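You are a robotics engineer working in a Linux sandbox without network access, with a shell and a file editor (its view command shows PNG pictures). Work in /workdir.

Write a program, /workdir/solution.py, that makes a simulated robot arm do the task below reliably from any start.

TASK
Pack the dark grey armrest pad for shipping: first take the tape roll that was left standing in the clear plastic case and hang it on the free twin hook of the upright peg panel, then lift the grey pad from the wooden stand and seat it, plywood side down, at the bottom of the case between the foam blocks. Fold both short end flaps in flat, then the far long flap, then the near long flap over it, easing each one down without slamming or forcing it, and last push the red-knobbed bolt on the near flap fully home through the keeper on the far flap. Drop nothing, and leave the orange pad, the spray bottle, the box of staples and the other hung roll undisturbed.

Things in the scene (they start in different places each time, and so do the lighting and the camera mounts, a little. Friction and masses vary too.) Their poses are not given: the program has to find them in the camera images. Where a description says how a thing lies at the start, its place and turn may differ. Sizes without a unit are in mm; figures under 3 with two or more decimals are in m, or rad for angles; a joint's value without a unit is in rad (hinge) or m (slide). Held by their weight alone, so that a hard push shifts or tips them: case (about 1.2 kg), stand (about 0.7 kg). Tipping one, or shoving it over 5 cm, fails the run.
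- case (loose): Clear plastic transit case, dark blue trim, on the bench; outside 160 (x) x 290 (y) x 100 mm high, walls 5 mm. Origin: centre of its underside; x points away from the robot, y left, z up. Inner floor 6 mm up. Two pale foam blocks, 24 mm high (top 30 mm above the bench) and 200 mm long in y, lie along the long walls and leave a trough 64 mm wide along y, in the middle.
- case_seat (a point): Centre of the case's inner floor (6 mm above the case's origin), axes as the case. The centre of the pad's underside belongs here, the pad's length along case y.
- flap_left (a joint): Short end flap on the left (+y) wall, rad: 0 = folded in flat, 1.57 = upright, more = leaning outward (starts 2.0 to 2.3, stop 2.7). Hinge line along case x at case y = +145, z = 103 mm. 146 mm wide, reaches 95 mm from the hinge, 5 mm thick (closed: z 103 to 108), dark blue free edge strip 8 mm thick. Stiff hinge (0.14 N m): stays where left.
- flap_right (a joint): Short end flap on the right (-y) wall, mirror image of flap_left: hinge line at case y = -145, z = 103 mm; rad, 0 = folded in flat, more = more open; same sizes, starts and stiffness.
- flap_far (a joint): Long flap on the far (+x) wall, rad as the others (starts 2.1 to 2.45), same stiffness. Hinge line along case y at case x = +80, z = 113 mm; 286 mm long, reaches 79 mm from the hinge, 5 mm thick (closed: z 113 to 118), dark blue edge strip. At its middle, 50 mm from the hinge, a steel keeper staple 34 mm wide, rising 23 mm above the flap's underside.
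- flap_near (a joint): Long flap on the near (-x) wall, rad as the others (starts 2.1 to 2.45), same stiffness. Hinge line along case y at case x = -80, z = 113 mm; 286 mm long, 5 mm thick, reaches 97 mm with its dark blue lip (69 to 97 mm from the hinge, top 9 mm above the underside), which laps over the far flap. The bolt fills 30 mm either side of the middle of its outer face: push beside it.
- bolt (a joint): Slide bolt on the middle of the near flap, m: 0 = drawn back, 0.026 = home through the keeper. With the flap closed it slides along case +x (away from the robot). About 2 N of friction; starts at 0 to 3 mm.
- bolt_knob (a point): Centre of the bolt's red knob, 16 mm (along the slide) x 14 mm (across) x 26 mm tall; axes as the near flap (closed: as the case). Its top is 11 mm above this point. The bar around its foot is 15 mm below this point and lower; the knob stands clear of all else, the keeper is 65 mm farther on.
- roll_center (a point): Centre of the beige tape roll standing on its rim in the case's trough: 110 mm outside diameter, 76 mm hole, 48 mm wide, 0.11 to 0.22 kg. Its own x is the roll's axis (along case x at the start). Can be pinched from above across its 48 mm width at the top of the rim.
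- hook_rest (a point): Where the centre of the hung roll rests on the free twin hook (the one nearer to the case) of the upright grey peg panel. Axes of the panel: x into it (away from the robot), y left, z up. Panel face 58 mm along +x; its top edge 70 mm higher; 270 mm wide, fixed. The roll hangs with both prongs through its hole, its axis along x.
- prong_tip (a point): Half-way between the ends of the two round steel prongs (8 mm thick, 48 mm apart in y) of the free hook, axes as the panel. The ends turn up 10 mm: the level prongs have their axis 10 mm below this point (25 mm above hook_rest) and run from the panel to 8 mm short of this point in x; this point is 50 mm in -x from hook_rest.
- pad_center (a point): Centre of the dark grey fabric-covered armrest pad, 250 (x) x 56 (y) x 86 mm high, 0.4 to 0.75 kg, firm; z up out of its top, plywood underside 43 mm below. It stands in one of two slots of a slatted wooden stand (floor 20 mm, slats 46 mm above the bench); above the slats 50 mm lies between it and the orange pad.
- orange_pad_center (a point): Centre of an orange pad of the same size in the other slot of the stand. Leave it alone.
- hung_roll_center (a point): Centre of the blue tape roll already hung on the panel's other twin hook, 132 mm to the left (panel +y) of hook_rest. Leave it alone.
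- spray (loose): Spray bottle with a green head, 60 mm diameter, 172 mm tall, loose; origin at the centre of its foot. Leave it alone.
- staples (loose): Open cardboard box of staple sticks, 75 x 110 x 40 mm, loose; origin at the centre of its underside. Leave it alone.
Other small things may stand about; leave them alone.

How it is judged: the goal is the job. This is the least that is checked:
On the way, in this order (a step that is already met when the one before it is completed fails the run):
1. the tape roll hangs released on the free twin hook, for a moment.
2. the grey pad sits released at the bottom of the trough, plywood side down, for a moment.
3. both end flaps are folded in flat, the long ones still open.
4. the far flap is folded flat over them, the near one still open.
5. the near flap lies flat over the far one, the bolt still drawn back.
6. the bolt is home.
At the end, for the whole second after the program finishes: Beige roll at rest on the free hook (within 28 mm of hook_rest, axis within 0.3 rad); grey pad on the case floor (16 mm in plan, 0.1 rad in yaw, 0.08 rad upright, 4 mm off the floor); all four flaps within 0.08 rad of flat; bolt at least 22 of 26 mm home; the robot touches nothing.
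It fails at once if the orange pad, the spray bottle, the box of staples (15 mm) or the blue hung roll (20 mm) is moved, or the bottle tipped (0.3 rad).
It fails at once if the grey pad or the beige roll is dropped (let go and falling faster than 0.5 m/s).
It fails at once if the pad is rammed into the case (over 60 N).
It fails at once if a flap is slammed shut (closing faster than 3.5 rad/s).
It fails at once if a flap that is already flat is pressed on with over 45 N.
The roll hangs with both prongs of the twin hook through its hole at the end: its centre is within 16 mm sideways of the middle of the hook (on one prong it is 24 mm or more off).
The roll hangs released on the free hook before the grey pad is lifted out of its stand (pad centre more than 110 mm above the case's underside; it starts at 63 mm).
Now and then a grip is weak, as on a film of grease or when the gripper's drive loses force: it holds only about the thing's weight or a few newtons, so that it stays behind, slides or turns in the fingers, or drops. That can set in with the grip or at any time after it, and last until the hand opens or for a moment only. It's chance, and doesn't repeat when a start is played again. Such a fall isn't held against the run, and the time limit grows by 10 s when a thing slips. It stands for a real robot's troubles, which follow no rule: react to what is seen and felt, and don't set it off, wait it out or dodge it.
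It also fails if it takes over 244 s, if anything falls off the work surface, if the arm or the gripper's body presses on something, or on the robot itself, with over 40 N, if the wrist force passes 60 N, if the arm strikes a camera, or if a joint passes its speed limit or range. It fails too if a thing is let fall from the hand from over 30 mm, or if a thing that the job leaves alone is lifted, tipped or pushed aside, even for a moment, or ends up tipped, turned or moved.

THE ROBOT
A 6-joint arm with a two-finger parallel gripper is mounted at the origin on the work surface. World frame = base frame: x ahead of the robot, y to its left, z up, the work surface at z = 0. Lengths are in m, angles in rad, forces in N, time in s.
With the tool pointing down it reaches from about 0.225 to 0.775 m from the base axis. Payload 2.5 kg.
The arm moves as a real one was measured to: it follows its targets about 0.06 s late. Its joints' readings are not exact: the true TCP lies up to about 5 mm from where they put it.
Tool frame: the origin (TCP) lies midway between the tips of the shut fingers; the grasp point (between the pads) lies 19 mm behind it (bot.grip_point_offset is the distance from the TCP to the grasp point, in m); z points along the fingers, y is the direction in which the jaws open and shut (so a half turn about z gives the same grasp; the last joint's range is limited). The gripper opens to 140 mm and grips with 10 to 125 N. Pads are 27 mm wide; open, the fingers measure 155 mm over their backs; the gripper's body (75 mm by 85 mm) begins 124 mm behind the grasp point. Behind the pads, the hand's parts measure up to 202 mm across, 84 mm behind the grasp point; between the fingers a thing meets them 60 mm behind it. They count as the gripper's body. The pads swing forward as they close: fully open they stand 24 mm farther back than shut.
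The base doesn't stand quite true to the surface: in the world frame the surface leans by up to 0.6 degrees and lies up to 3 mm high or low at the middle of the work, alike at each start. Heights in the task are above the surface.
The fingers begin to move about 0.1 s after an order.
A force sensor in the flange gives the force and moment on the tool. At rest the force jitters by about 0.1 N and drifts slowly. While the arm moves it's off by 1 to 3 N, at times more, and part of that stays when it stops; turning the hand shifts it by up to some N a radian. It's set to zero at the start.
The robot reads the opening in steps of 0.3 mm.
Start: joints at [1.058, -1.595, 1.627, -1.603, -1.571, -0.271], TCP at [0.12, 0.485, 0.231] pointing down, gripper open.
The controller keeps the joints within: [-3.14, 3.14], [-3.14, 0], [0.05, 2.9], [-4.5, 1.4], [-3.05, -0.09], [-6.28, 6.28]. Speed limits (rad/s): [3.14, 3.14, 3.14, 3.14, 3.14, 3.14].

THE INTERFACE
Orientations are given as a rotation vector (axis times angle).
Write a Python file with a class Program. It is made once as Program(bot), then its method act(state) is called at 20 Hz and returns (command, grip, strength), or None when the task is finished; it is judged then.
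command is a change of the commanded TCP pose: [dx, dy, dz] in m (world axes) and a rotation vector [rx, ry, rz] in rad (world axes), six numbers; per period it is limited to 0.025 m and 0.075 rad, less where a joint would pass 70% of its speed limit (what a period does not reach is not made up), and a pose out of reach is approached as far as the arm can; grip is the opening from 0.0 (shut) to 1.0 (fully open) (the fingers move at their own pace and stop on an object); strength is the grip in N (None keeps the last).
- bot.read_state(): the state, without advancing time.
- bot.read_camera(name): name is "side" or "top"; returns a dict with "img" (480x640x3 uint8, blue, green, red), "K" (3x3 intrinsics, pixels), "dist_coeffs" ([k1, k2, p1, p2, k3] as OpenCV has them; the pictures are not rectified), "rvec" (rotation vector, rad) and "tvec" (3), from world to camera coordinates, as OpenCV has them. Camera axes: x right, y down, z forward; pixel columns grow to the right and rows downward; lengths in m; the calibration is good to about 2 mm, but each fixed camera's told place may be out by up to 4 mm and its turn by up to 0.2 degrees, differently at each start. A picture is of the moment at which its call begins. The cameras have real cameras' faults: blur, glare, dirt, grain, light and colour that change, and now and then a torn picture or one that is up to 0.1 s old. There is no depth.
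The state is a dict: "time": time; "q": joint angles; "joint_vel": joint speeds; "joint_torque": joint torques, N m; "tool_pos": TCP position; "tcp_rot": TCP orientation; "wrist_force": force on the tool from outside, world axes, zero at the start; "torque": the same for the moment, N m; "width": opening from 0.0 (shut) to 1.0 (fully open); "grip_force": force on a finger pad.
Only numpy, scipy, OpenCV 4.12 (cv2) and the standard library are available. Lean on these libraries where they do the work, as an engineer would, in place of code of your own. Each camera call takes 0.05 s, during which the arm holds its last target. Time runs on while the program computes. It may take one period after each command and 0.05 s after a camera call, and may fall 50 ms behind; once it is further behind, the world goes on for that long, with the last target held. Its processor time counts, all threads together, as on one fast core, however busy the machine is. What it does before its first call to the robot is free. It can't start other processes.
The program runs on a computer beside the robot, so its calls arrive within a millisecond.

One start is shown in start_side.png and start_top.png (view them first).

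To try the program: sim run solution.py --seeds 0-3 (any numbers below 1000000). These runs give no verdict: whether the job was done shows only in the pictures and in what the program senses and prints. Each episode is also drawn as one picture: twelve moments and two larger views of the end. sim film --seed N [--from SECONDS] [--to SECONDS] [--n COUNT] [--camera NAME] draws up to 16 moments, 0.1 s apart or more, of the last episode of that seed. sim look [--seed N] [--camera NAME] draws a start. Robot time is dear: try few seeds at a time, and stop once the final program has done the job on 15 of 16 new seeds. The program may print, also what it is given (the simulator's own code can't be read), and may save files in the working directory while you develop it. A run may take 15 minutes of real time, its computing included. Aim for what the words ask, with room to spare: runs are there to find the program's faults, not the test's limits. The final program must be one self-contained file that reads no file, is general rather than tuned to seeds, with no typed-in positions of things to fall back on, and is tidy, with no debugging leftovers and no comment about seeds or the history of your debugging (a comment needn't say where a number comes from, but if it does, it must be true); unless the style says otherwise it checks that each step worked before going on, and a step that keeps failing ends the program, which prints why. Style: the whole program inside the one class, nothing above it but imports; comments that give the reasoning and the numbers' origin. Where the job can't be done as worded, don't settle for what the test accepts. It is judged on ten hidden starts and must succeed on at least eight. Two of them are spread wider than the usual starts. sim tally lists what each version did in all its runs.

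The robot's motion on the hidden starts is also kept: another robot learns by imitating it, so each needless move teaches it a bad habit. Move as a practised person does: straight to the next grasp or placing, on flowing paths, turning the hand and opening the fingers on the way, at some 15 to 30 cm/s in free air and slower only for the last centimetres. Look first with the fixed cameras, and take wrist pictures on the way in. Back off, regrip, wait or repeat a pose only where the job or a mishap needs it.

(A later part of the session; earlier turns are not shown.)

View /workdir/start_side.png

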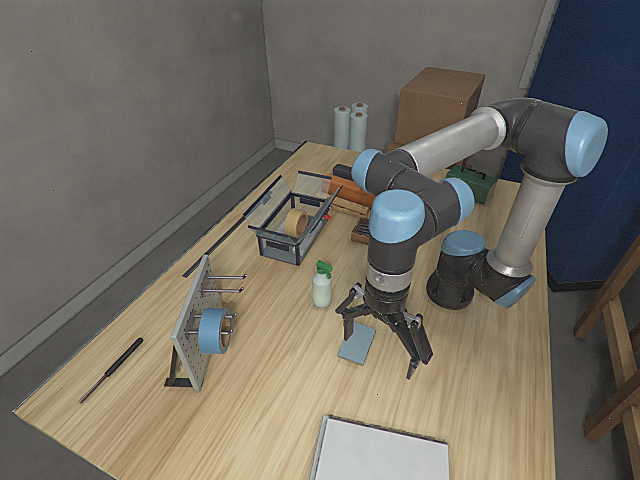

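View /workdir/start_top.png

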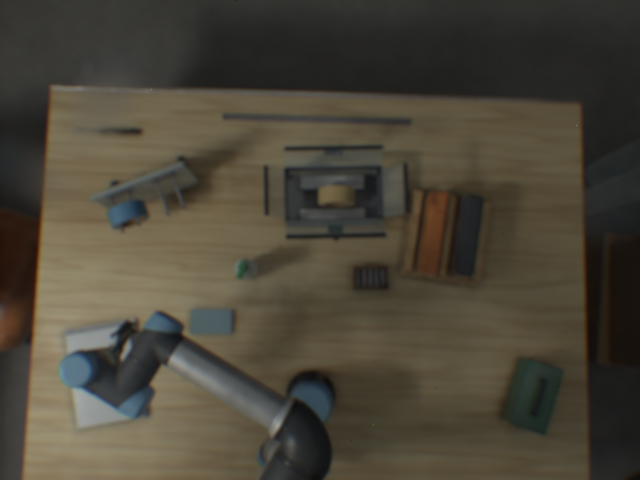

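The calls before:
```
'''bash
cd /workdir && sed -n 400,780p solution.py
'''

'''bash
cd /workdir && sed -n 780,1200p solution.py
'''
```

```text
        def whole(rolls):
            return sum(self.panel_score(view, hooks(rolls) + shift) for view, shift in views)

        roll = self.sweep(blue_rim, roll, (0, 0.02, 0.004), (1, 0.024, 0.004))
        roll = self.sweep(whole, roll, (3, 0.6, 0.02), (0, 0.005, 0.005))
        roll = self.sweep(whole, roll, (3, 0.04, 0.02), (0, 0.012, 0.003), (1, 0.008, 0.004))
        fits = []
        for view, shift in views:
            pose = self.raised(hooks(roll[None])[0] + shift, self.bench(roll + (0, -0.132, 0, 0, 0, 0)))
            pose = self.sweep(lambda p: self.panel_score(view, p), pose, (0, 0.006, 0.002), (1, 0.009, 0.003))
            fits.append(self.climb(lambda p: self.panel_score(view, p), pose, [0.0015, 0.0015, 0, 0.012, 0, 0], 42))
        return fits

    def find_bottle(self, top):
        """Points on the top of the bottle's green head. It only matters if it stands near the case or the hook."""
        green = -2 * top.red - top.blue
        plan = self.match(self.plan_view(top, green, 0.165), [(0, 0, 0.02, 0.02, 1), (0, 0, 0.09, 0.09, -1)], 0)
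        near = np.linalg.norm(self.plan[..., :2] - (self.case_top + self.panel_top)[:2] / 2, axis=-1) < 0.4
        x, y = np.mgrid[-0.045:0.046:0.003, -0.045:0.046:0.003].reshape(2, -1)
        pts = self.place(self.peak([plan], [0], near), np.c_[x, y, 0 * x + 0.165])
        level = top.at(green, pts)
        head = pts[level > (level.max() + np.median(level)) / 2]
        # The blur takes about 4 mm off each end of it.
        return head + 0.18 * (head - head.mean(axis=0)) + (0, 0, 0.007)

    def find_standing_roll(self, top):
        """The roll standing somewhere along the trough, and how well it fits there."""
        def edges(p):
            middle = self.within(self.case_top, *p.mean(axis=0))
            return self.place(self.case_top, self.outline(top, middle, self.roll_shape) + p[:, None])

        p = self.sweep(lambda p: -top.bluer(edges(p)), np.array([0, 0, 0.061]), (1, 0.086, 0.002))
        p = self.climb(lambda p: top.step(edges(p)) - top.bluer(edges(p)), p, [0.002, 0.002, 0], 36, 6)
        # This fit lies a steady 2 mm beyond the roll (measured against the trough).
        return self.within(self.case_top, *(p - (0.002, 0, 0))), -top.bluer(edges(p[None]))[0]

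    def find_pad(self, top):
        """The grey pad in its stand, and how well it fits there: a grey bar with an orange one 106 mm beside it."""
        plan = self.plan_view(top, top.blue, 0.09)
        yaws, maps = np.arange(-1.025, 0.8, 0.125), []
        for yaw in yaws:
            bar = self.match(plan, [(0, 0, 0.25, 0.05, 1), (0, 0, 0.29, 0.11, -1)], yaw)
            beside = [cv2.warpAffine(bar, np.float32([[1, 0, d * np.cos(yaw)], [0, 1, -d * np.sin(yaw)]]),
                                     bar.shape[::-1]) for d in (-0.106 / self.cell, 0.106 / self.cell)]
            maps.append(np.minimum(bar, -np.min(beside, axis=0)))
        pad = self.peak(maps, yaws, self.work_area) + (0, 0, 0.063, np.pi / 2, 0, 0)
        above_slats = self.pad_shape.copy()
        above_slats[:, 2] = above_slats[:, 2].clip(min=-0.017)

        def score(poses):
            return top.bluer(self.place(poses, self.outline(top, poses.mean(axis=0), above_slats)))

        pad = self.sweep(score, pad, (0, 0.015, 0.005), (1, 0.012, 0.004), (3, 0.12, 0.03))
        pad = self.climb(score, pad, [0.002, 0.002, 0, 0.012, 0, 0], 48)
        return pad, score(pad[None])[0]

    def survey(self):
        """Finds everything before the arm moves. Poses are kept as the top camera has them."""
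        for _ in range(3):
            top, side = self.first_top, self.first_side = self.look("top", 3), self.look("side", 2)
            self.case_top, self.case_side, self.angles = self.find_case(top, side)
            self.first_case = self.case_top
            self.to_side = (self.case_side - self.case_top) * (1, 1, 0, 0, 0, 0)    # where the cameras disagree
            # How far the top camera places things from where the arm meets them. The cameras err about equally,
            # so the first guess lies between them, plus the arm's own steady offset (measured).
            self.error = (-0.003, 0.006, 0, 0, 0, 0) - 0.45 * self.to_side
            self.panel_top, self.panel_side = self.find_panel(top, side)
            self.bottle = self.find_bottle(top)
            self.roll, self.roll_fit = self.find_standing_roll(top)
            self.pad, self.pad_fit = self.find_pad(top)
            # The limits are about two thirds of the least that true fits score.
            fits = {"case": self.case_score(side, self.case_side) / 90, "roll": self.roll_fit / 25,
                    "panel": self.panel_score(side, self.panel_side[None])[0] / 225, "grey pad": self.pad_fit / 48}
            if min(fits.values()) > 1:
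                return
        raise self.Failure(f"the {min(fits, key=fits.get)} cannot be found in the pictures")

    @property
    def case(self):
        """Where the arm will meet the case."""
        return np.r_[(self.case_top - self.error)[:3], (self.case_top + self.case_side)[3:] / 2]

    @property
    def panel(self):
        """Where the arm will meet the panel. The side camera is nearer and sharper, so it gives the yaw."""
        return np.r_[(self.panel_top - self.error)[:3], self.panel_side[3:]]

    def sight_wrist(self):
        """A better `error`, from where the top camera sees the blue cap over the wrist while the hand points down."""
        top = self.look("top")
        # Measured: the cap is 38 mm in radius, 383 mm above the TCP, and appears 2 mm further ahead than it.
        cap = self.within(self.measured(), 0, 0, 0.383) + (0.002, 0, 0, 0, 0, 0)
        turn = self.lines((2 * np.pi, 0, 16))
        rim = 0.038 * np.c_[np.cos(turn), np.sin(turn), 0 * turn]

        def score(poses):
            (out, inside), length = top.across(top.colour, self.place(poses, rim), (1.0, -1.0))
            return (length * np.tanh((inside - out)[..., 1] / 0.3)).sum(-1)

        seen = self.sweep(score, cap + self.error, (0, 0.012, 0.003), (1, 0.012, 0.003))
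        seen = self.climb(score, seen, [0.002, 0.002, 0, 0, 0, 0], 36, 6)
        news = seen - cap - self.error
        believable = score(seen[None])[0] > 25 and np.linalg.norm(news) < 0.014
        return self.error + 0.8 * news * believable

    def sight_carried(self, carry, shape, measure, goal, goal_side, swing):
        """How far the thing in the hand has slid, and swung about the jaws' axis, from its believed pose `carry`.

        The side camera sees it next to its goal, so that camera's own error drops out.
        """
        side = self.look("side")
        hand = self.chain(goal_side, self.inverse(goal), self.measured())

        def score(shifts):
            rot = (Rotation.from_euler("ZYX", hand[3:]) * Rotation.from_euler("ZYX", shifts[:, 3:])
                   * Rotation.from_euler("ZYX", carry[3:]))
            poses = np.c_[self.place(hand, carry[:3] + shifts[:, :3]), rot.as_euler("ZYX")]
            # One view says little about depth, so shifts cost something; a slide down the fingers may be of any length.
            doubt = (np.maximum(shifts[:, :3] / (0.002, 0.003, 0.0025), (-np.inf, -np.inf, -2.8)) ** 2).sum(axis=1)
            return measure(side, self.place(poses, self.outline(side, poses.mean(axis=0), shape))) - 0.5 * doubt

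        shift = np.array([0, 0, -0.015, 0, 0, 0])
        shift = self.sweep(score, shift, (0, 0.003, 0.003), (2, 0.024, 0.003), (5, swing, 0.07))
        shift = self.sweep(score, shift, (0, 0.004, 0.002), (1, 0.012, 0.002), (2, 0.004, 0.004))
        return self.climb(score, shift, [0.001, 0.0015, 0.0015, 0, 0, swing / 20], 48, 6)

    def roll_hangs(self, side):
        """Whether the side camera sees a roll's outline on the free hook that was not there at the start."""
        rest = self.within(self.panel_side, 0, 0, self.HOOK_HEIGHT)
        x, y = np.mgrid[-0.024:0.025:0.002, -0.008:0.009:0.002].reshape(2, -1)
        edges = self.place(rest, self.outline(side, rest, self.roll_shape) + np.c_[x, y, 0 * x][:, None])
        # A hung roll adds over 20, even between the fingers; an empty hook next to nothing.
        return (side.step(edges) - self.first_side.step(edges)).max() > 13

    # ------------------------------------------------------------------ finding things again after a mishap

    def refind_case(self, top, side):
        """Follows the case if it was knocked, by matching its rim to the first picture, and re-reads the open flaps."""
        x, y = np.mgrid[-0.09:0.091:0.004, -0.156:0.157:0.004].reshape(2, -1)
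        rim = np.c_[x, y, 0 * x + 0.1][(abs(x) > 0.066) | (abs(y) > 0.13)]
        # Only fine detail is compared, as the light may have changed.
        now, first = (view.light / (cv2.blur(view.light, (7, 7)) + 0.05) for view in (top, self.first_top))
        first = self.first_top.at(first, self.place(self.first_case, rim))

        def likeness(poses):
            return -np.sqrt(abs(top.at(now, self.place(poses, rim)) - first) + 0.02).sum(axis=1)

        case = self.sweep(likeness, self.case_top, (0, 0.025, 0.005), (1, 0.025, 0.005), (3, 0.08, 0.04))
        moved = self.climb(likeness, case, [0.002, 0.002, 0, 0.015, 0, 0]) - self.case_top
        self.case_top, self.case_side = self.case_top + moved, self.case_side + moved
        for name, angle in self.angles.items():
            if angle:
                self.angles[name] = self.flap_angle(name, 0.1, (top, self.case_top), (side, self.case_side))

    def refind_roll(self, top, side):
        """Returns True if the roll has come to hang on the hook; otherwise finds it and chooses how to take it."""
        if self.roll_hangs(side):
            return True
        roll, fit = self.find_standing_roll(top)
        if fit > 0.85 * self.roll_fit:
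            self.roll, self.roll_grip = roll, (self.ROLL_HOLD, 0.048)
            return False
        for _ in range(6):
            roll, believable = self.find_fallen_roll(top, side)
            # It may still be rolling. The search takes a second or two: is it still there in a new picture?
            edges = self.place(roll + self.to_side, self.outline(side, roll + self.to_side, self.roll_shape))
            earlier, top, side = side, self.look("top", 3), self.look("side", 2)
            if believable and side.step(edges) > 0.93 * earlier.step(edges):
                self.roll, self.roll_grip = self.choose_grip(roll)
                return False
        raise self.Failure("the fallen roll is nowhere to be seen at rest")

    def find_fallen_roll(self, top, side):
        """The pose of a roll that stands, leans or lies flat in the case or on the bench, and whether it fits well."""
        offset = abs(self.local(self.case_top, self.plan.reshape(-1, 3))).reshape(self.plan.shape)[..., :2]
        inside, outside = np.all(offset < (0.04, 0.1), axis=-1), np.any(offset > (0.13, 0.19), axis=-1)
        beige, at_first = (-cv2.blur(self.plan_view(view, view.blue, 0.07), (9, 9)) for view in (top, self.first_top))
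        in_case = beige[inside].max() > (at_first[inside].max() + at_first[inside].min()) / 2
        views = ((top, self.first_top, 0), (side, self.first_side, self.to_side))
        if in_case:
            spot, floors = self.peak([beige], [0], inside), (0.012, 0.03)
        else:
            # On the wood its colour is no help; it is where both pictures have changed, away from the arm.
            change = [self.plan_view(now, np.linalg.norm(now.colour - first.colour, axis=-1), 0.04).clip(max=0.25)
                      for now, first, _ in views]
            allowed = outside & self.work_area & (np.hypot(self.plan[..., 0], self.plan[..., 1]) > 0.42)
            spot, floors = self.peak([np.prod([cv2.blur(c, (11, 11)) for c in change], axis=0)], [0], allowed), (0,)
        turn = self.lines((0, 2 * np.pi, 12))

        def score(poses):
            total = 0
            for now, first, shift in views:
                # Its silhouette and the near mouth of its hole. Edges that were always on the bench hardly count.
                middle = poses.mean(axis=0) + shift
                face = 0.024 * np.sign(self.local(middle, now.eye)[0])
                hole = np.c_[face + 0 * turn, 0.038 * np.cos(turn), 0.038 * np.sin(turn)]
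                edges = self.place(poses + shift, np.r_[self.outline(now, middle, self.roll_shape), hole])
                total = total + now.step(edges) - (0 if in_case else 0.7 * first.step(edges))
            return total

        def resting(tilt):
            return 0.055 * abs(np.cos(tilt)) + 0.024 * abs(np.sin(tilt))

        starts = [spot + (0, 0, floor + resting(tilt), yaw, tilt, 0) for floor in floors
                  for tilt, n in ((0, 16), (0.4, 12), (0.8, 10), (1.2, 6), (1.56, 1))
                  for yaw in np.arange(n) * 2 * np.pi / n]
        rough = [self.sweep(score, start, (0, 0.025, 0.005), (1, 0.025, 0.005)) for start in starts]
        rough.sort(key=lambda pose: -score(pose[None])[0])
        fine = [self.climb(score, pose, [0.003, 0.003, 0.004, 0.12, 0.1, 0], 60, 10) for pose in rough[:5]]
        roll = max(fine, key=lambda pose: score(pose[None])[0])
        # Heights from the two views read about 3 mm high; on the bench the tilt gives the height.
        z = roll[2] - 0.003 if in_case else self.bench(roll) + resting(roll[4])
        return self.raised(roll, z), score(roll[None])[0] > (120 if in_case else 60)

    def choose_grip(self, roll):
        """The way to take a fallen roll that leaves most room and tilts the hand least.

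        A roll that leans or lies flat is taken across its diameter, with the fingers at a slant to its axis;
        the hand then keeps that slant, leaning back from the panel, to hang it.
        """
        grips = [(self.ROLL_HOLD, 0.048)]
        # Open that wide the fingertips stand some 14 mm short of the TCP; this puts them 8 mm past the roll's centre.
        grips += [((0.022 * np.sin(lean) - 0.004, 0, -0.022 * np.cos(lean), way * np.pi / 2, 0, -way * lean), 0.110)
                  for lean in (0.5, 0.75, 1.0) for way in (1, -1)]
        things = np.concatenate([self.surroundings()] + [self.flap_cloud(name) for name in self.FLAPS])
        best, best_merit = None, -np.inf
        for flip, spin in np.mgrid[0:2, 0:36].reshape(2, -1).T * (np.pi, np.pi / 18):
            pose = self.chain(roll, (0, 0, 0, flip, 0, spin))
            for hold, size in grips:
                hand = self.chain(pose, hold)
                tilt = np.arccos(min(self.axes(hand)[2, 2], 1))
                if tilt > 0.95 or abs(hand[4]) > 0.35:
                    continue
                back = self.backed_off(hand)
                path = np.r_[np.linspace(hand, back, 6), np.linspace(back, self.raised(back, 0.3), 4)[1:]]
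                room = min(min(self.room(p, size + 0.024, things), self.wrist_room(p, things) - 0.01) for p in path)
                for p in path[2:]:      # the roll needs room too, once it is off what it lay against
                    x, y, z = self.local(self.chain(p, self.inverse(hold)), things).T
                    room = min(room, np.maximum(abs(x) - 0.024, np.hypot(y, z) - 0.055).min() + 0.003)
                merit = min(room, 0.012) - 0.008 * tilt - 0.001 * abs(hand[3] - hold[3]) - 0.05 * size
                if room > 0.002 and merit > best_merit:
                    best, best_merit = (pose, (hold, size)), merit
        if best is None:
            raise self.Failure("the roll has fallen where the hand has no room to take it")
        return best

    def refind_pad(self, top, side):
        """Finds the pad in its slot or upright in the trough. No attempt is made to right one that has toppled."""
        pad, fit = self.find_pad(top)
        if fit > 0.7 * self.pad_fit and np.linalg.norm(pad[:2] - self.pad[:2]) < 0.08:
            self.pad = pad
            return False

        def along(view, img, case, x):
            return np.median(view.at(img, self.place(case, np.linspace((x, -0.08, 0.03), (x, 0.04, 0.03), 12))))

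        # Upright in the trough, it shows no plywood, leaves both pale blocks in view from above
        # and hides the far one from the side.
        blue = [along(top, top.blue, self.case_top, x) for x in np.arange(-0.052, 0.06, 0.004)]
        near, middle, far = (along(top, top.light, self.case_top, x) for x in (-0.044, 0.008, 0.058))
        hidden = along(side, side.light, self.case_side, 0.05) < 0.7 * far
        if min(blue) < 0.4 * np.median(blue) or min(near, far) < 1.4 * middle or not hidden:
            raise self.Failure("the grey pad has fallen and stands neither in its slot nor in the trough")
        self.pad = self.within(self.case_top, 0, 0, 0.049)
        return False

    # ------------------------------------------------------------------ motion and touch

    def measured(self):
        angles = (Rotation.from_rotvec(self.state["tcp_rot"]) * self.down.inv()).as_euler("ZYX")
        return np.r_[self.state["tool_pos"], angles]

    def width(self):
        return self.state["width"] * self.STROKE

    def side_force(self):
        """The force across the fingertips, from its moment on the sensor 0.24 m above: far steadier than the force."""
        return np.cross(self.axes(self.target)[2], self.state["torque"]) / 0.24

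    def tick(self, pose):
        turn = Rotation.from_euler("ZYX", pose[3:]) * Rotation.from_euler("ZYX", self.target[3:]).inv()
        command = np.r_[pose[:3] - self.target[:3], turn.as_rotvec()]
        self.target = np.array(pose)
        yield command, self.opening / self.STROKE, self.GRIP

    def hold(self, seconds):
        for _ in range(round(seconds / self.PERIOD)):
            yield from self.tick(self.target)

    def schedule(self, stops):
        """The pose and the leg's number for each period of one flowing move, from rest to rest.

        A stop is (pose, speed on the way to it, distance before and after it over which its corner is rounded).
        """
        poses = np.array([self.target] + [stop[0] for stop in stops])
        # A radian counts as 0.22 m, which keeps a turn at full speed under the limit of 0.075 rad a period.
        scale = np.array([1, 1, 1, 0.22, 0.22, 0.22])
        legs = np.linalg.norm(np.diff(poses, axis=0) * scale, axis=1) + 1e-9
        path, caps, index, used = [poses[0]], [0], [0], 0.0
        for k, (_, speed, blend) in enumerate(stops):
            left = len(stops) - 1 - k
            cut = min(blend, legs[k] - used, legs[k + 1] / min(left, 2)) if left else 0
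            corner = poses[k + 1]
            enter = corner + (poses[k] - corner) * cut / legs[k]
            parts = [(np.linspace(path[-1], enter, int((legs[k] - used - cut) / 0.001) + 2)[1:], speed)]
            if cut > 0:
                leave = corner + (poses[k + 2] - corner) * cut / legs[k + 1]
                t = np.linspace(0, 1, int(cut / 0.0005) + 3)[1:, None]
                curve = (1 - t) ** 2 * enter + 2 * t * (1 - t) * corner + t ** 2 * leave
                parts.append((curve, max(speed, stops[k + 1][1])))
            for pts, cap in parts:
                path.extend(pts)
                caps.extend([cap] * len(pts))
                index.extend([k] * len(pts))
            used = cut
        keep = np.r_[True, np.linalg.norm(np.diff(path, axis=0), axis=1) > 1e-6]
        path, caps, index = (np.array(a)[keep] for a in (path, caps, index))
        if len(path) < 3:
            return poses[-1:], [len(stops) - 1]
        # The speed is capped by each leg and by each bend, then by what can be gained and shed along the way.
        steps = np.diff(path, axis=0) * scale
        ds = np.linalg.norm(steps, axis=1)
        bend = np.linalg.norm(np.diff(steps / ds[:, None], axis=0), axis=1) / ((ds[1:] + ds[:-1]) / 2)
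        v2 = np.r_[0, np.minimum(caps[1:-1] ** 2, self.ACCEL / (bend + 1e-9)), 0]
        gain = 2 * self.ACCEL * np.r_[0, np.cumsum(ds)]
        v2 = np.minimum(np.minimum.accumulate(v2 - gain) + gain, np.minimum.accumulate((v2 + gain)[::-1])[::-1] - gain)
        v = np.sqrt(np.maximum(v2, 0))
        times = np.r_[0, np.cumsum(2 * ds / (v[1:] + v[:-1]))]
        ticks = np.linspace(0, times[-1], int(np.ceil(times[-1] / self.PERIOD)) + 1)[1:]
        return (np.transpose([np.interp(ticks, times, column) for column in path.T]),
                index[np.searchsorted(times, ticks).clip(max=len(index) - 1)])

    def move(self, *stops, until=None):
        """Moves through the stops, minding the grip and the force. Returns True if until(leg) ended the move early."""
        for pose, leg in zip(*self.schedule(stops)):
            # The fingers are ordered shut, so they close as soon as the thing leaves them: let go, and brake.
            if self.holding and self.width() < self.holding - 0.009:
                self.opening, self.holding, step = self.holding + 0.02, None, pose - self.target
                for share in (0.75, 0.5, 0.25):
                    yield from self.tick(self.target + share * step)
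                raise self.Mishap("it slipped out of the fingers")
            struck = np.linalg.norm(self.state["wrist_force"]) > 35     # short of the 40 N that the task allows
            if (until and until(leg)) or struck:
                # The arm lags and is stiff: the target goes back to where the hand is, or the force would go on rising.
                yield from self.tick(np.r_[self.state["tool_pos"], self.target[3:]])
                if not until:
                    raise self.Failure("the hand ran into something")
                return True
            yield from self.tick(pose)
        return False

    def feel(self, up=np.inf, aside=np.inf, from_leg=0):
        """A test for move: has the upward or the side force risen so far? Comparing with the last 0.4 s ignores drift.

        The rise is left in `felt`: side force by the moment (x, y), force (z, x, y), moment about the vertical.
        """
        recent = []

        def touched(leg):
            fx, fy, fz = self.state["wrist_force"]
            now = np.r_[self.side_force()[:2], fz, fx, fy, self.state["torque"][2]]
            if len(recent) > 2 and leg >= from_leg:
                self.felt = now - np.median(recent[-8:], axis=0)
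                if self.felt[2] > up or np.hypot(*self.felt[:2]) > aside:
                    return True
            recent.append(now)
            return False
        return touched

    def opens(self, opening, watch):
        """Wraps a test for move so that the fingers are set on the way, once the first leg has taken them clear."""
        def test(leg):
            if leg > 0:
                self.opening = opening
            return watch(leg)
        return test

    def backed_off(self, hand):
        """The hand drawn back along its fingers, far enough to rise straight up from there."""
        return self.within(hand, 0, 0, np.clip(0.2 - hand[2], 0.01, 0.16))
```

```text

    def way_up(self, hand, z):
        """The poses by which the hand rises to height z; a tilted hand first draws back along its fingers."""
        back = self.backed_off(hand)
        return [back] * bool(np.linalg.norm(back[:2] - hand[:2]) > 0.003) + [self.raised(back, max(z, back[2] + 0.02))]

    def reach_down(self, lead, grip, opening, depth):
        """Brings the open fingers around a thing; slowly over the last `depth`, where they might land on it."""
        above, *back = self.way_up(grip, 0.255)[::-1]
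        stops = lead + [(above, self.FAST, 0.085)] + [(pose, 0.22, 0.03) for pose in back]
        stops += [(self.within(grip, 0, 0, depth), 0.22, 0), (grip, 0.07, 0)]
        if (yield from self.move(*stops, until=self.opens(opening, self.feel(up=8.0, from_leg=len(stops) - 2)))):
            raise self.Mishap("a finger came down on something")

    def pinch(self, size):
        """Closes on a thing of known width. When one finger touches first, the hand steps over to centre on it."""
        jaw, opening = self.axes(self.target)[0], self.opening
        rest, limit, goal = self.side_force(), 0.35, self.target[:3] @ jaw
        for _ in range(60):
            # At 70 mm/s, slowly enough that a first touch is felt before it has shoved the thing.
            self.opening = max(self.opening - 0.0035, 0)
            push, gap = (self.side_force() - rest) @ jaw, self.width() - size
            if abs(push) > limit and gap > 0.002:
                goal, limit = self.state["tool_pos"] @ jaw + np.sign(push) * (gap + 0.001) / 2, 1.5
            step = np.clip(goal - self.target[:3] @ jaw, -0.002, 0.002)
            if gap < 0.001 and abs(step) < 1e-6:
                break
            yield from self.tick(self.target + np.r_[step * jaw, 0, 0, 0])
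        self.opening = 0
        yield from self.hold(0.1)
        if abs(self.width() - size) > 0.006:
            yield from self.release(opening)
            raise self.Mishap("the fingers did not close on it")
        self.holding = size

    def release(self, opening):
        self.holding, self.opening = None, opening
        for _ in range(20):
            yield from self.hold(self.PERIOD)
            if self.width() > opening - 0.008:
                break

    # ------------------------------------------------------------------ the job

    def run(self):
        self.target = self.measured()
        self.survey()
        yield from self.insist("Hanging the roll", self.hang_roll, self.refind_roll)
        yield from self.insist("Seating the pad", self.pack_pad, self.refind_pad)
        for name in ("right", "left", "far", "near"):
            yield from self.insist(f"Folding the {name} flap", lambda: self.fold(name))
        yield from self.insist("Pushing the bolt home", self.shoot_bolt)
        print("Packed.")

    def insist(self, what, step, refind=None):
        """Does a step. After a mishap the arm draws in, out of the cameras' way, looks again and tries again."""
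        self.mishaps = 0
        while True:
            try:
                return (yield from step())
            except self.Mishap as why:
                print(f"{what}: {why}.")
                self.mishaps += 1
            lookout = np.r_[0.27 * self.target[:2] / np.hypot(*self.target[:2]), 0.3, self.target[3], 0, 0]
            stops = [(pose, 0.22, 0.05) for pose in self.way_up(self.target, 0.29)]
            yield from self.move(*stops, (lookout, self.FAST, 0))
            if self.mishaps == 4:
                raise self.Failure(f"{what.lower()} keeps failing")
            top, side = self.look("top", 3), self.look("side", 2)
            self.refind_case(top, side)
            if refind and refind(top, side):
                return

    def plan_threading(self):
        """The roll's poses, in the panel's frame, from in front of the prongs to just above its rest.

        Usually it goes on upright, with the prongs' tips near the middle of its hole. If the bottle stands in the
        way, the roll comes in higher with its bottom tipped back, and swings upright as it goes on.
        """
        h = self.HOOK_HEIGHT
        bottle = self.local(self.panel_top, self.bottle) - (0, 0, h)
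        bottle = bottle[ConvexHull(bottle[:, :2]).vertices]
        bottle = np.r_[bottle, bottle - (0, 0, 0.012)]
        prong = [(-0.05, 0.035)] + [(x, 0.025) for x in np.arange(-0.042, 0.03, 0.01)]
        prongs = np.array([(x, y, z) for y in (-0.024, 0.024) for x, z in prong])
        # A path is five heights above hook_rest and five pitches, at these distances; it is checked in between too.
        knots = np.array([-0.092, -0.068, -0.044, -0.02, -0.003])
        xs = np.linspace(knots[0], knots[-1], 25)
        between = np.array([np.interp(xs, knots, row) for row in np.eye(5)])

        def gap(paths, pts):
            # The roll's wall is a 48 x 17 mm rectangle turned about the axis at a radius of 46.5 mm.
            z, pitch = (paths[:, :5] @ between)[..., None], (paths[:, 5:] @ between)[..., None]
            dx, dz = pts[:, 0] - xs[:, None], pts[:, 2] - z
            along = abs(dx * np.cos(pitch) - dz * np.sin(pitch)) - 0.024
            radial = abs(np.hypot(pts[:, 1], dx * np.sin(pitch) + dz * np.cos(pitch)) - 0.0465) - 0.0085
            outside = np.hypot(np.maximum(along, 0), np.maximum(radial, 0))
            return (outside + np.minimum(np.maximum(along, radial), 0)).min(axis=-1)

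        def score(paths):
            # Keep clear of the prongs (4 mm in radius) and the bottle, on a smooth path,
            # without leaning the hand far over the panel.
            risk = np.exp((0.004 - gap(paths, prongs)) / 0.003) + np.exp((0.001 - gap(paths, bottle)) / 0.003)
            z, pitch = paths[:, :5], paths[:, 5:]
            kinks = (100 * np.diff(z, 2) ** 2 + 0.3 * np.diff(pitch, 2) ** 2).sum(axis=1)
            lean = (0.1 * pitch ** 2 + 50 * np.maximum(pitch - 0.55, 0) ** 2).sum(axis=1)
            return -np.log(risk.mean(axis=1)) - kinks - lean

        path = np.r_[0.032, 0.032, 0.031, 0.03, 0.026, np.zeros(5)]
        if gap(path[None], bottle).min() < 0.009:
            tipped = np.r_[0.075, 0.06, 0.045, 0.031, 0.026, 0.5, 0.5, 0.5, 0.4, 0]
            path = self.climb(score, tipped, [0.005] * 4 + [0.003] + [0.06] * 4 + [0], 120, 16)
        return [np.array([x, 0, h + z, 0, pitch, 0]) for x, z, pitch in zip(knots, path[:5], path[5:])]

    def hang_roll(self):
        """Takes the roll, threads it over the prongs, lowers it until they bear it and lets go."""
        thread = self.plan_threading()
        hold, size = self.roll_grip
        by_diameter = size > 0.1
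        grip = self.chain(self.roll - self.error, hold)
        # The hand rises on the way, to pass over the panel (0.24 m tall).
        lead = [(self.raised(0.7 * self.target + 0.3 * grip, 0.27), self.FAST, 0.1)]
        # The left flap may lean to within 10 mm of the space that the roll will sweep at the hook.
        x, y, z = self.local(self.panel_top, self.flap_cloud("left")).T
        if np.any((abs(x + 0.046) < 0.08) & (np.hypot(y, np.minimum(z - self.HOOK_HEIGHT, 0)) < 0.065)):
            lead = yield from self.stand_up("left", lead + [(self.raised(self.case, 0.26), self.FAST, 0.08)])
        yield from self.reach_down(lead, grip, min(size + 0.03, 0.134), 0.06 if by_diameter else 0.03)
        yield from self.pinch(size)
        # The cap and the centred pinch both tell the top camera's error, which holds at the nearby hook too.
        if not by_diameter and self.axes(self.target)[2, 2] > 0.99:
            self.error = self.sight_wrist()
            off_centre = self.local(self.target, (self.roll - self.error)[:3])[0]
            self.error[:2] += 0.6 * off_centre * self.axes(self.target)[0, :2]
        # The roll's pose in the hand; between the jaws it is centred, whatever the cameras said.
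        carry = self.chain(self.inverse(self.target), self.roll - self.error) * (0, 1, 1, 1, 1, 1)
        hung, aside = np.array([-0.003, 0, self.HOOK_HEIGHT, 0, 0, 0]), np.zeros(6)

        def hand(roll):
            return self.chain(self.panel, roll + aside, self.inverse(carry))

        # At height z the roll's bottom passes over the open flaps and the bottle. It comes down from a little
        # further out than where it stops, so that the rounded corner does not cut across the prongs' tips.
        before, further_out, z = hand(thread[0]), hand(thread[0] - (0.015, 0, 0, 0, 0, 0)), 0.28 + hold[2]
        *back, above = self.way_up(self.target, z)
        yield from self.move(*[(pose, 0.2, 0.02) for pose in back], (above, self.FAST, 0.09),
                             (self.raised(further_out, max(z, before[2] + 0.04)), self.FAST, 0.06), (before, 0.15, 0))
        threaded = False
        for _ in range(5):
            yield from self.hold(0.05)
            shift = self.sight_carried(carry, self.roll_shape, self.View.step, self.panel, self.panel_side,
                                       0.21 if by_diameter else 0)
            carry = np.r_[carry[:3] + shift[:3], self.chain(shift, carry)[3:]]
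            way_on = [] if threaded else [0.7 * thread[0] + 0.3 * thread[1]] + thread[1:]
            stops = [(hand(p), 0.08, 0.012) for p in way_on]
            stops += [(hand(hung + (0, 0, dz, 0, 0, 0)), speed, 0) for dz, speed in ((0.007, 0.05), (-0.008, 0.02))]
            snag, landing = self.feel(aside=4.0), self.feel(up=2.5, from_leg=len(way_on))
            touched = yield from self.move(*stops, until=lambda leg: snag(leg) or landing(leg))
            roll = self.chain(self.inverse(self.panel), self.measured(), carry)
            threaded = roll[0] > hung[0] - 0.004
            if not threaded:
                # The way a prong's tip on the roll's face pushes and twists the hand tells where it has caught.
                print("Hanging the roll: it caught on a prong.")
                aside[1] += 0.003 * np.sign(self.felt[:3] @ self.axes(self.panel)[1] + self.felt[5] / 0.03)
                way_back = [p for p in thread[:0:-1] if p[0] < roll[0] + 0.003] + thread[:1]
                yield from self.move(*[(hand(p), 0.08, 0.012) for p in way_back])
            # With both prongs through its hole it lands at the height of hook_rest.
            elif (abs(roll[2] - hung[2]) < 0.008) if touched else self.roll_hangs(self.look("side")):
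                yield from self.release(size + (0.012 if by_diameter else 0.02))
                if not self.roll_hangs(self.look("side")):
                    raise self.Mishap("it is not to be seen on the hook")
                return
            else:
                print("Hanging the roll: it did not land at the hook's height.")
        raise self.Failure("the roll will not go on the hook")

    def pack_pad(self):
        """Takes the grey pad by its middle, carries it over the case, lowers it to the floor and lets go."""
        lead = [(self.raised(self.target, 0.29), 0.2, 0.04)]
        x, y, z = self.local(self.pad, self.flap_cloud("right")).T
        in_stand = np.linalg.norm(self.pad[:2] - self.case_top[:2]) > 0.05
        # The right flap may lean over the pad, or over the space that the hand needs beside the pad's middle.
        if in_stand and np.any((z > 0.07) & (abs(x) < np.where(abs(y) < 0.05, 0.09, 0.04)) & (abs(y) < 0.137)):
            lead = yield from self.stand_up("right", lead)
        # Open 86 mm, each finger has 15 mm of play, and more to the orange pad. After a slip the pad may sit higher.
        grip = self.chain(self.pad - self.error, self.PAD_HOLD)
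        yield from self.reach_down(lead, grip, 0.086, 0.07 if self.mishaps else 0.048)
        yield from self.pinch(0.056)
        carry = self.chain(self.inverse(self.target), self.pad - self.sight_wrist()) * (0, 1, 1, 1, 1, 1)

        def hand(height, x=0.0):
            return self.chain(self.within(self.case, x, 0, 0.049 + height), self.inverse(carry))

        # At 0.28 m the pad's underside passes 4 cm over the open flaps.
        over = [(self.raised(self.target, 0.28), self.FAST, 0.07), (self.raised(hand(0), 0.28), self.FAST, 0.04)]
        for stops in (over if in_stand else [], [], []):
            # Just over the rim, the side camera checks that it still sits in the hand as it was taken.
            yield from self.move(*stops, (hand(0.14), 0.2, 0))
            yield from self.hold(0.05)
            shift = self.sight_carried(carry, self.pad_shape, self.View.darker, self.case, self.case_side, 0.49)
            if np.any(abs(shift[[1, 2, 5]]) > (0.006, 0.006, 0.08)):
                print("Seating the pad: it has moved in the fingers.")
                carry[1:] += shift[1:]
            if (yield from self.lower_pad(hand)):
                yield from self.release(0.076)
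                return
            print("Seating the pad: it met something on the way down.")
        raise self.Failure("the pad will not go into the case")

    def lower_pad(self, hand):
        """Lowers the pad until it lands. Returns True if that is on the floor, False if it is well above the foam."""
        stops, offsets, x = [(hand(0.115), 0.15, 0.02), (hand(0.031), 0.15, 0)], [], 0.0
        for tried in range(7):
            # Slow where it might land: on the foam, 24 mm up, and on the floor.
            stops += [(hand(0.019, x), 0.03, 0), (hand(0.006, x), 0.04, 0), (hand(-0.012, x), 0.018, 0)]
            if not (yield from self.move(*stops, until=self.feel(up=4.0))):
                yield from self.release(0.076)
                raise self.Mishap("it slid in the fingers and was not felt to land")
            height = self.measured()[2] - hand(0)[2]
            if not 0.011 < height < 0.045:
                return height <= 0.011
            print("Seating the pad: it stands on the foam.")
            if not tried:
                # The moment that the side force does not account for tells on which edge it stands.
                way = np.sign((0.29 * self.felt[3:5] - 0.24 * self.felt[:2]) @ self.axes(self.case)[0, :2])
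                offsets = way * np.array([0.004, -0.004, 0.008, -0.008, 0.012, -0.012, 0])
            x, stops = offsets[tried], []
            step_aside = (self.within(self.target, 0, 0, 0.004), 0.03, 0), (hand(height + 0.004, x), 0.03, 0)
            if (yield from self.move(*step_aside, until=self.feel(aside=4.0, from_leg=1))):
                # The foam is beside it, not under it: it has slid down in the fingers and is in the trough already.
                yield from self.move((hand(height + 0.004), 0.03, 0), (hand(height - 0.01), 0.018, 0),
                                     until=self.feel(up=4.0, from_leg=1))
                return True
        raise self.Failure("the pad will not go between the foam blocks")

    def stand_up(self, name, lead):
        """Pushes an end flap that leans into the way nearly upright. Returns the first leg of the next move."""
        yield from self.fold(name, 1.68, lead)
        away = self.within(self.target, 0, 0.01 * self.FLAPS[name][0][1], 0)
        return [(self.raised(away, 0.24), 0.15, 0.02)]

    def fold(self, name, end=0.0, lead=None):
        """Pushes a flap in with the shut fingers, along its arc, and presses it flat unless `end` is another angle."""
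        (ox, oy), _, height, _, reach, thick, _ = self.FLAPS[name]
        start, out = self.angles[name], np.array([ox, oy, 0.0])
        finger = 0.0135 if oy else 0.007        # half the fingertips' size in the direction of the push

        def hand(p):
            # Towards the end of its reach the hand points a little outward, which brings the wrist nearer.
            # It tilts about the place, 30 mm up the fingers, where the flap's edge will touch.
            x, y, z = self.place(self.case, p)
            tilt = np.clip((np.hypot(x, y) - 0.75) * 2.2, 0, 0.3)
            return np.array([x + 0.03 * tilt, y, z, self.case[3], -tilt, 0])

        def contact(angle, side):
            # While the flap leans out its edge rides on the fingers' side; then their tips bear on its face,
            # well in from the edge, or on the near flap's raised lip.
            if angle > np.pi / 2:
                lap = 0.015 + 0.022 * (angle - np.pi / 2)
                return self.flap_point(name, angle, reach, thick, side) + out * finger - (0, 0, lap)
            lap, face = (0.015, 0.009) if name == "near" else (0.026 - 0.007 * angle, 0.005)
            return self.flap_point(name, angle, reach - lap, face, side) + out * finger

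        def room(side):
            return self.room(self.within(self.case_top, *(contact(start, side) + 0.018 * out)), 0, things)

        # Long flaps are pushed beside the bolt and the keeper, end flaps in the middle, if there is room outside.
        things = self.surroundings()
        if not end:
            roll = np.r_[self.roll_shape, self.roll_shape * (0.3, 1, 1)] + (-0.003, 0, self.HOOK_HEIGHT)
            things = np.r_[things, self.place(self.panel_top, roll)]
        sides = (0, -0.03, 0.03, -0.058, 0.058) if oy else (0.058, -0.058, 0.11, -0.11)
        side = max(sides, key=lambda s: min(room(s), 0.012))
        # The fingers come down well outside its edge: nearer if it is cramped there, further after a miss.
        gap = 0.018 + np.clip(room(side) - 0.006, -0.007, 0.006 * self.mishaps)
        outside = contact(start, side) + gap * (out + (0, 0, max(np.cos(start), 0)))
        over = np.r_[outside[:2], height + reach * np.sin(start) + 0.028]
        stops = lead or [(self.raised(self.target, max(self.target[2], 0.17)), 0.22, 0.04)]
        stops = stops + [(hand(over - 0.07 * out), self.FAST, 0.04), (hand(over), self.FAST, 0.022),
                         (hand(outside - (0, 0, 0.004)), 0.15, 0.008)]
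        arc = len(stops)
        # The fingers meet the flap gently and turn it at up to 1.6 rad/s. The last 7 mm are taken at a crawl.
        lever = reach - 0.026
        angles, speeds = np.linspace(start, max(end, 0.007 / lever), 16), [0.06] * 2 + [1.6 * lever] * 14
        stops += [(hand(contact(angle, side)), speed, 0.005) for angle, speed in zip(angles, speeds)]
        if not end:
            stops += [(hand(contact(0, side) - (0, 0, 0.008)), 0.015, 0)]
        landing = self.feel(up=4.0, from_leg=arc + 15)

        def watch(leg):
            # The hinge needs about 2 N, several times that as it starts. Before the push there should be no force.
            return landing(leg) or (leg >= arc - 2 and np.linalg.norm(self.side_force()) > (3 if leg < arc else 18))

        touched = yield from self.move(*stops, until=self.opens(0, watch))
        # 5 mm at the fingertips is about 0.08 rad of the flap.
        above = (self.local(self.case, self.measured()[:3]) - contact(end, side))[2]
        flat = touched and -0.0065 < above < 0.005
        if (end and touched) or (not end and not flat):
            raise self.Mishap("the fingers did not meet it where they should")
        self.angles[name] = end

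    def shoot_bolt(self):
        """From the near flap's last press, goes round behind the knob and pushes it until the bolt stops."""
        if self.mishaps:
            # The bolt jammed last time, as it does on the keeper if the flap is not quite down.
            self.angles["near"] = 0.2
            yield from self.fold("near")
        ahead, rest, drag = self.axes(self.case)[0], [], []

        def stops_sliding(leg):
            push = -self.side_force() @ ahead
            if leg < 3:
                rest[:] = [push]
            elif push - rest[0] > 0.8:
                drag.append(push)
                self.knob_met.append(self.local(self.case, self.state["tool_pos"])[0])
            return len(drag) > 3 and push > np.median(drag) + 1.8

        # Measured in the case's frame: the fingertips meet the knob at x = -0.049 and it is home at -0.024.
        # At z = 0.138 they bear on its middle and pass 12 mm over the bar.
        side = self.local(self.case, self.target[:3])[1]
        path = [((-0.03, side, 0.145), 0.15, 0.015), ((-0.068, 0.7 * side, 0.138), 0.15, 0.015),
                ((-0.068, 0, 0.138), 0.15, 0.012), ((-0.056, 0, 0.138), 0.04, 0),
                ((-0.031, 0, 0.138), 0.035, 0), ((-0.012, 0, 0.138), 0.02, 0)]
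        stopped = yield from self.move(*[(self.within(self.case, *p), speed, blend) for p, speed, blend in path],
                                       until=stops_sliding)
        yield from self.move((self.within(self.target, -0.012, 0, 0.004), 0.1, 0.008),
                             (self.within(self.target, -0.02, 0, 0.08), 0.2, 0))
        if not drag:
            raise self.Failure("the fingers did not meet the bolt's knob")
        # The bolt has 23 to 26 mm to go; 3 mm are allowed for feeling its start late.
        if not stopped or np.ptp(self.knob_met) < 0.020:
            raise self.Mishap("it stopped short of home")
```

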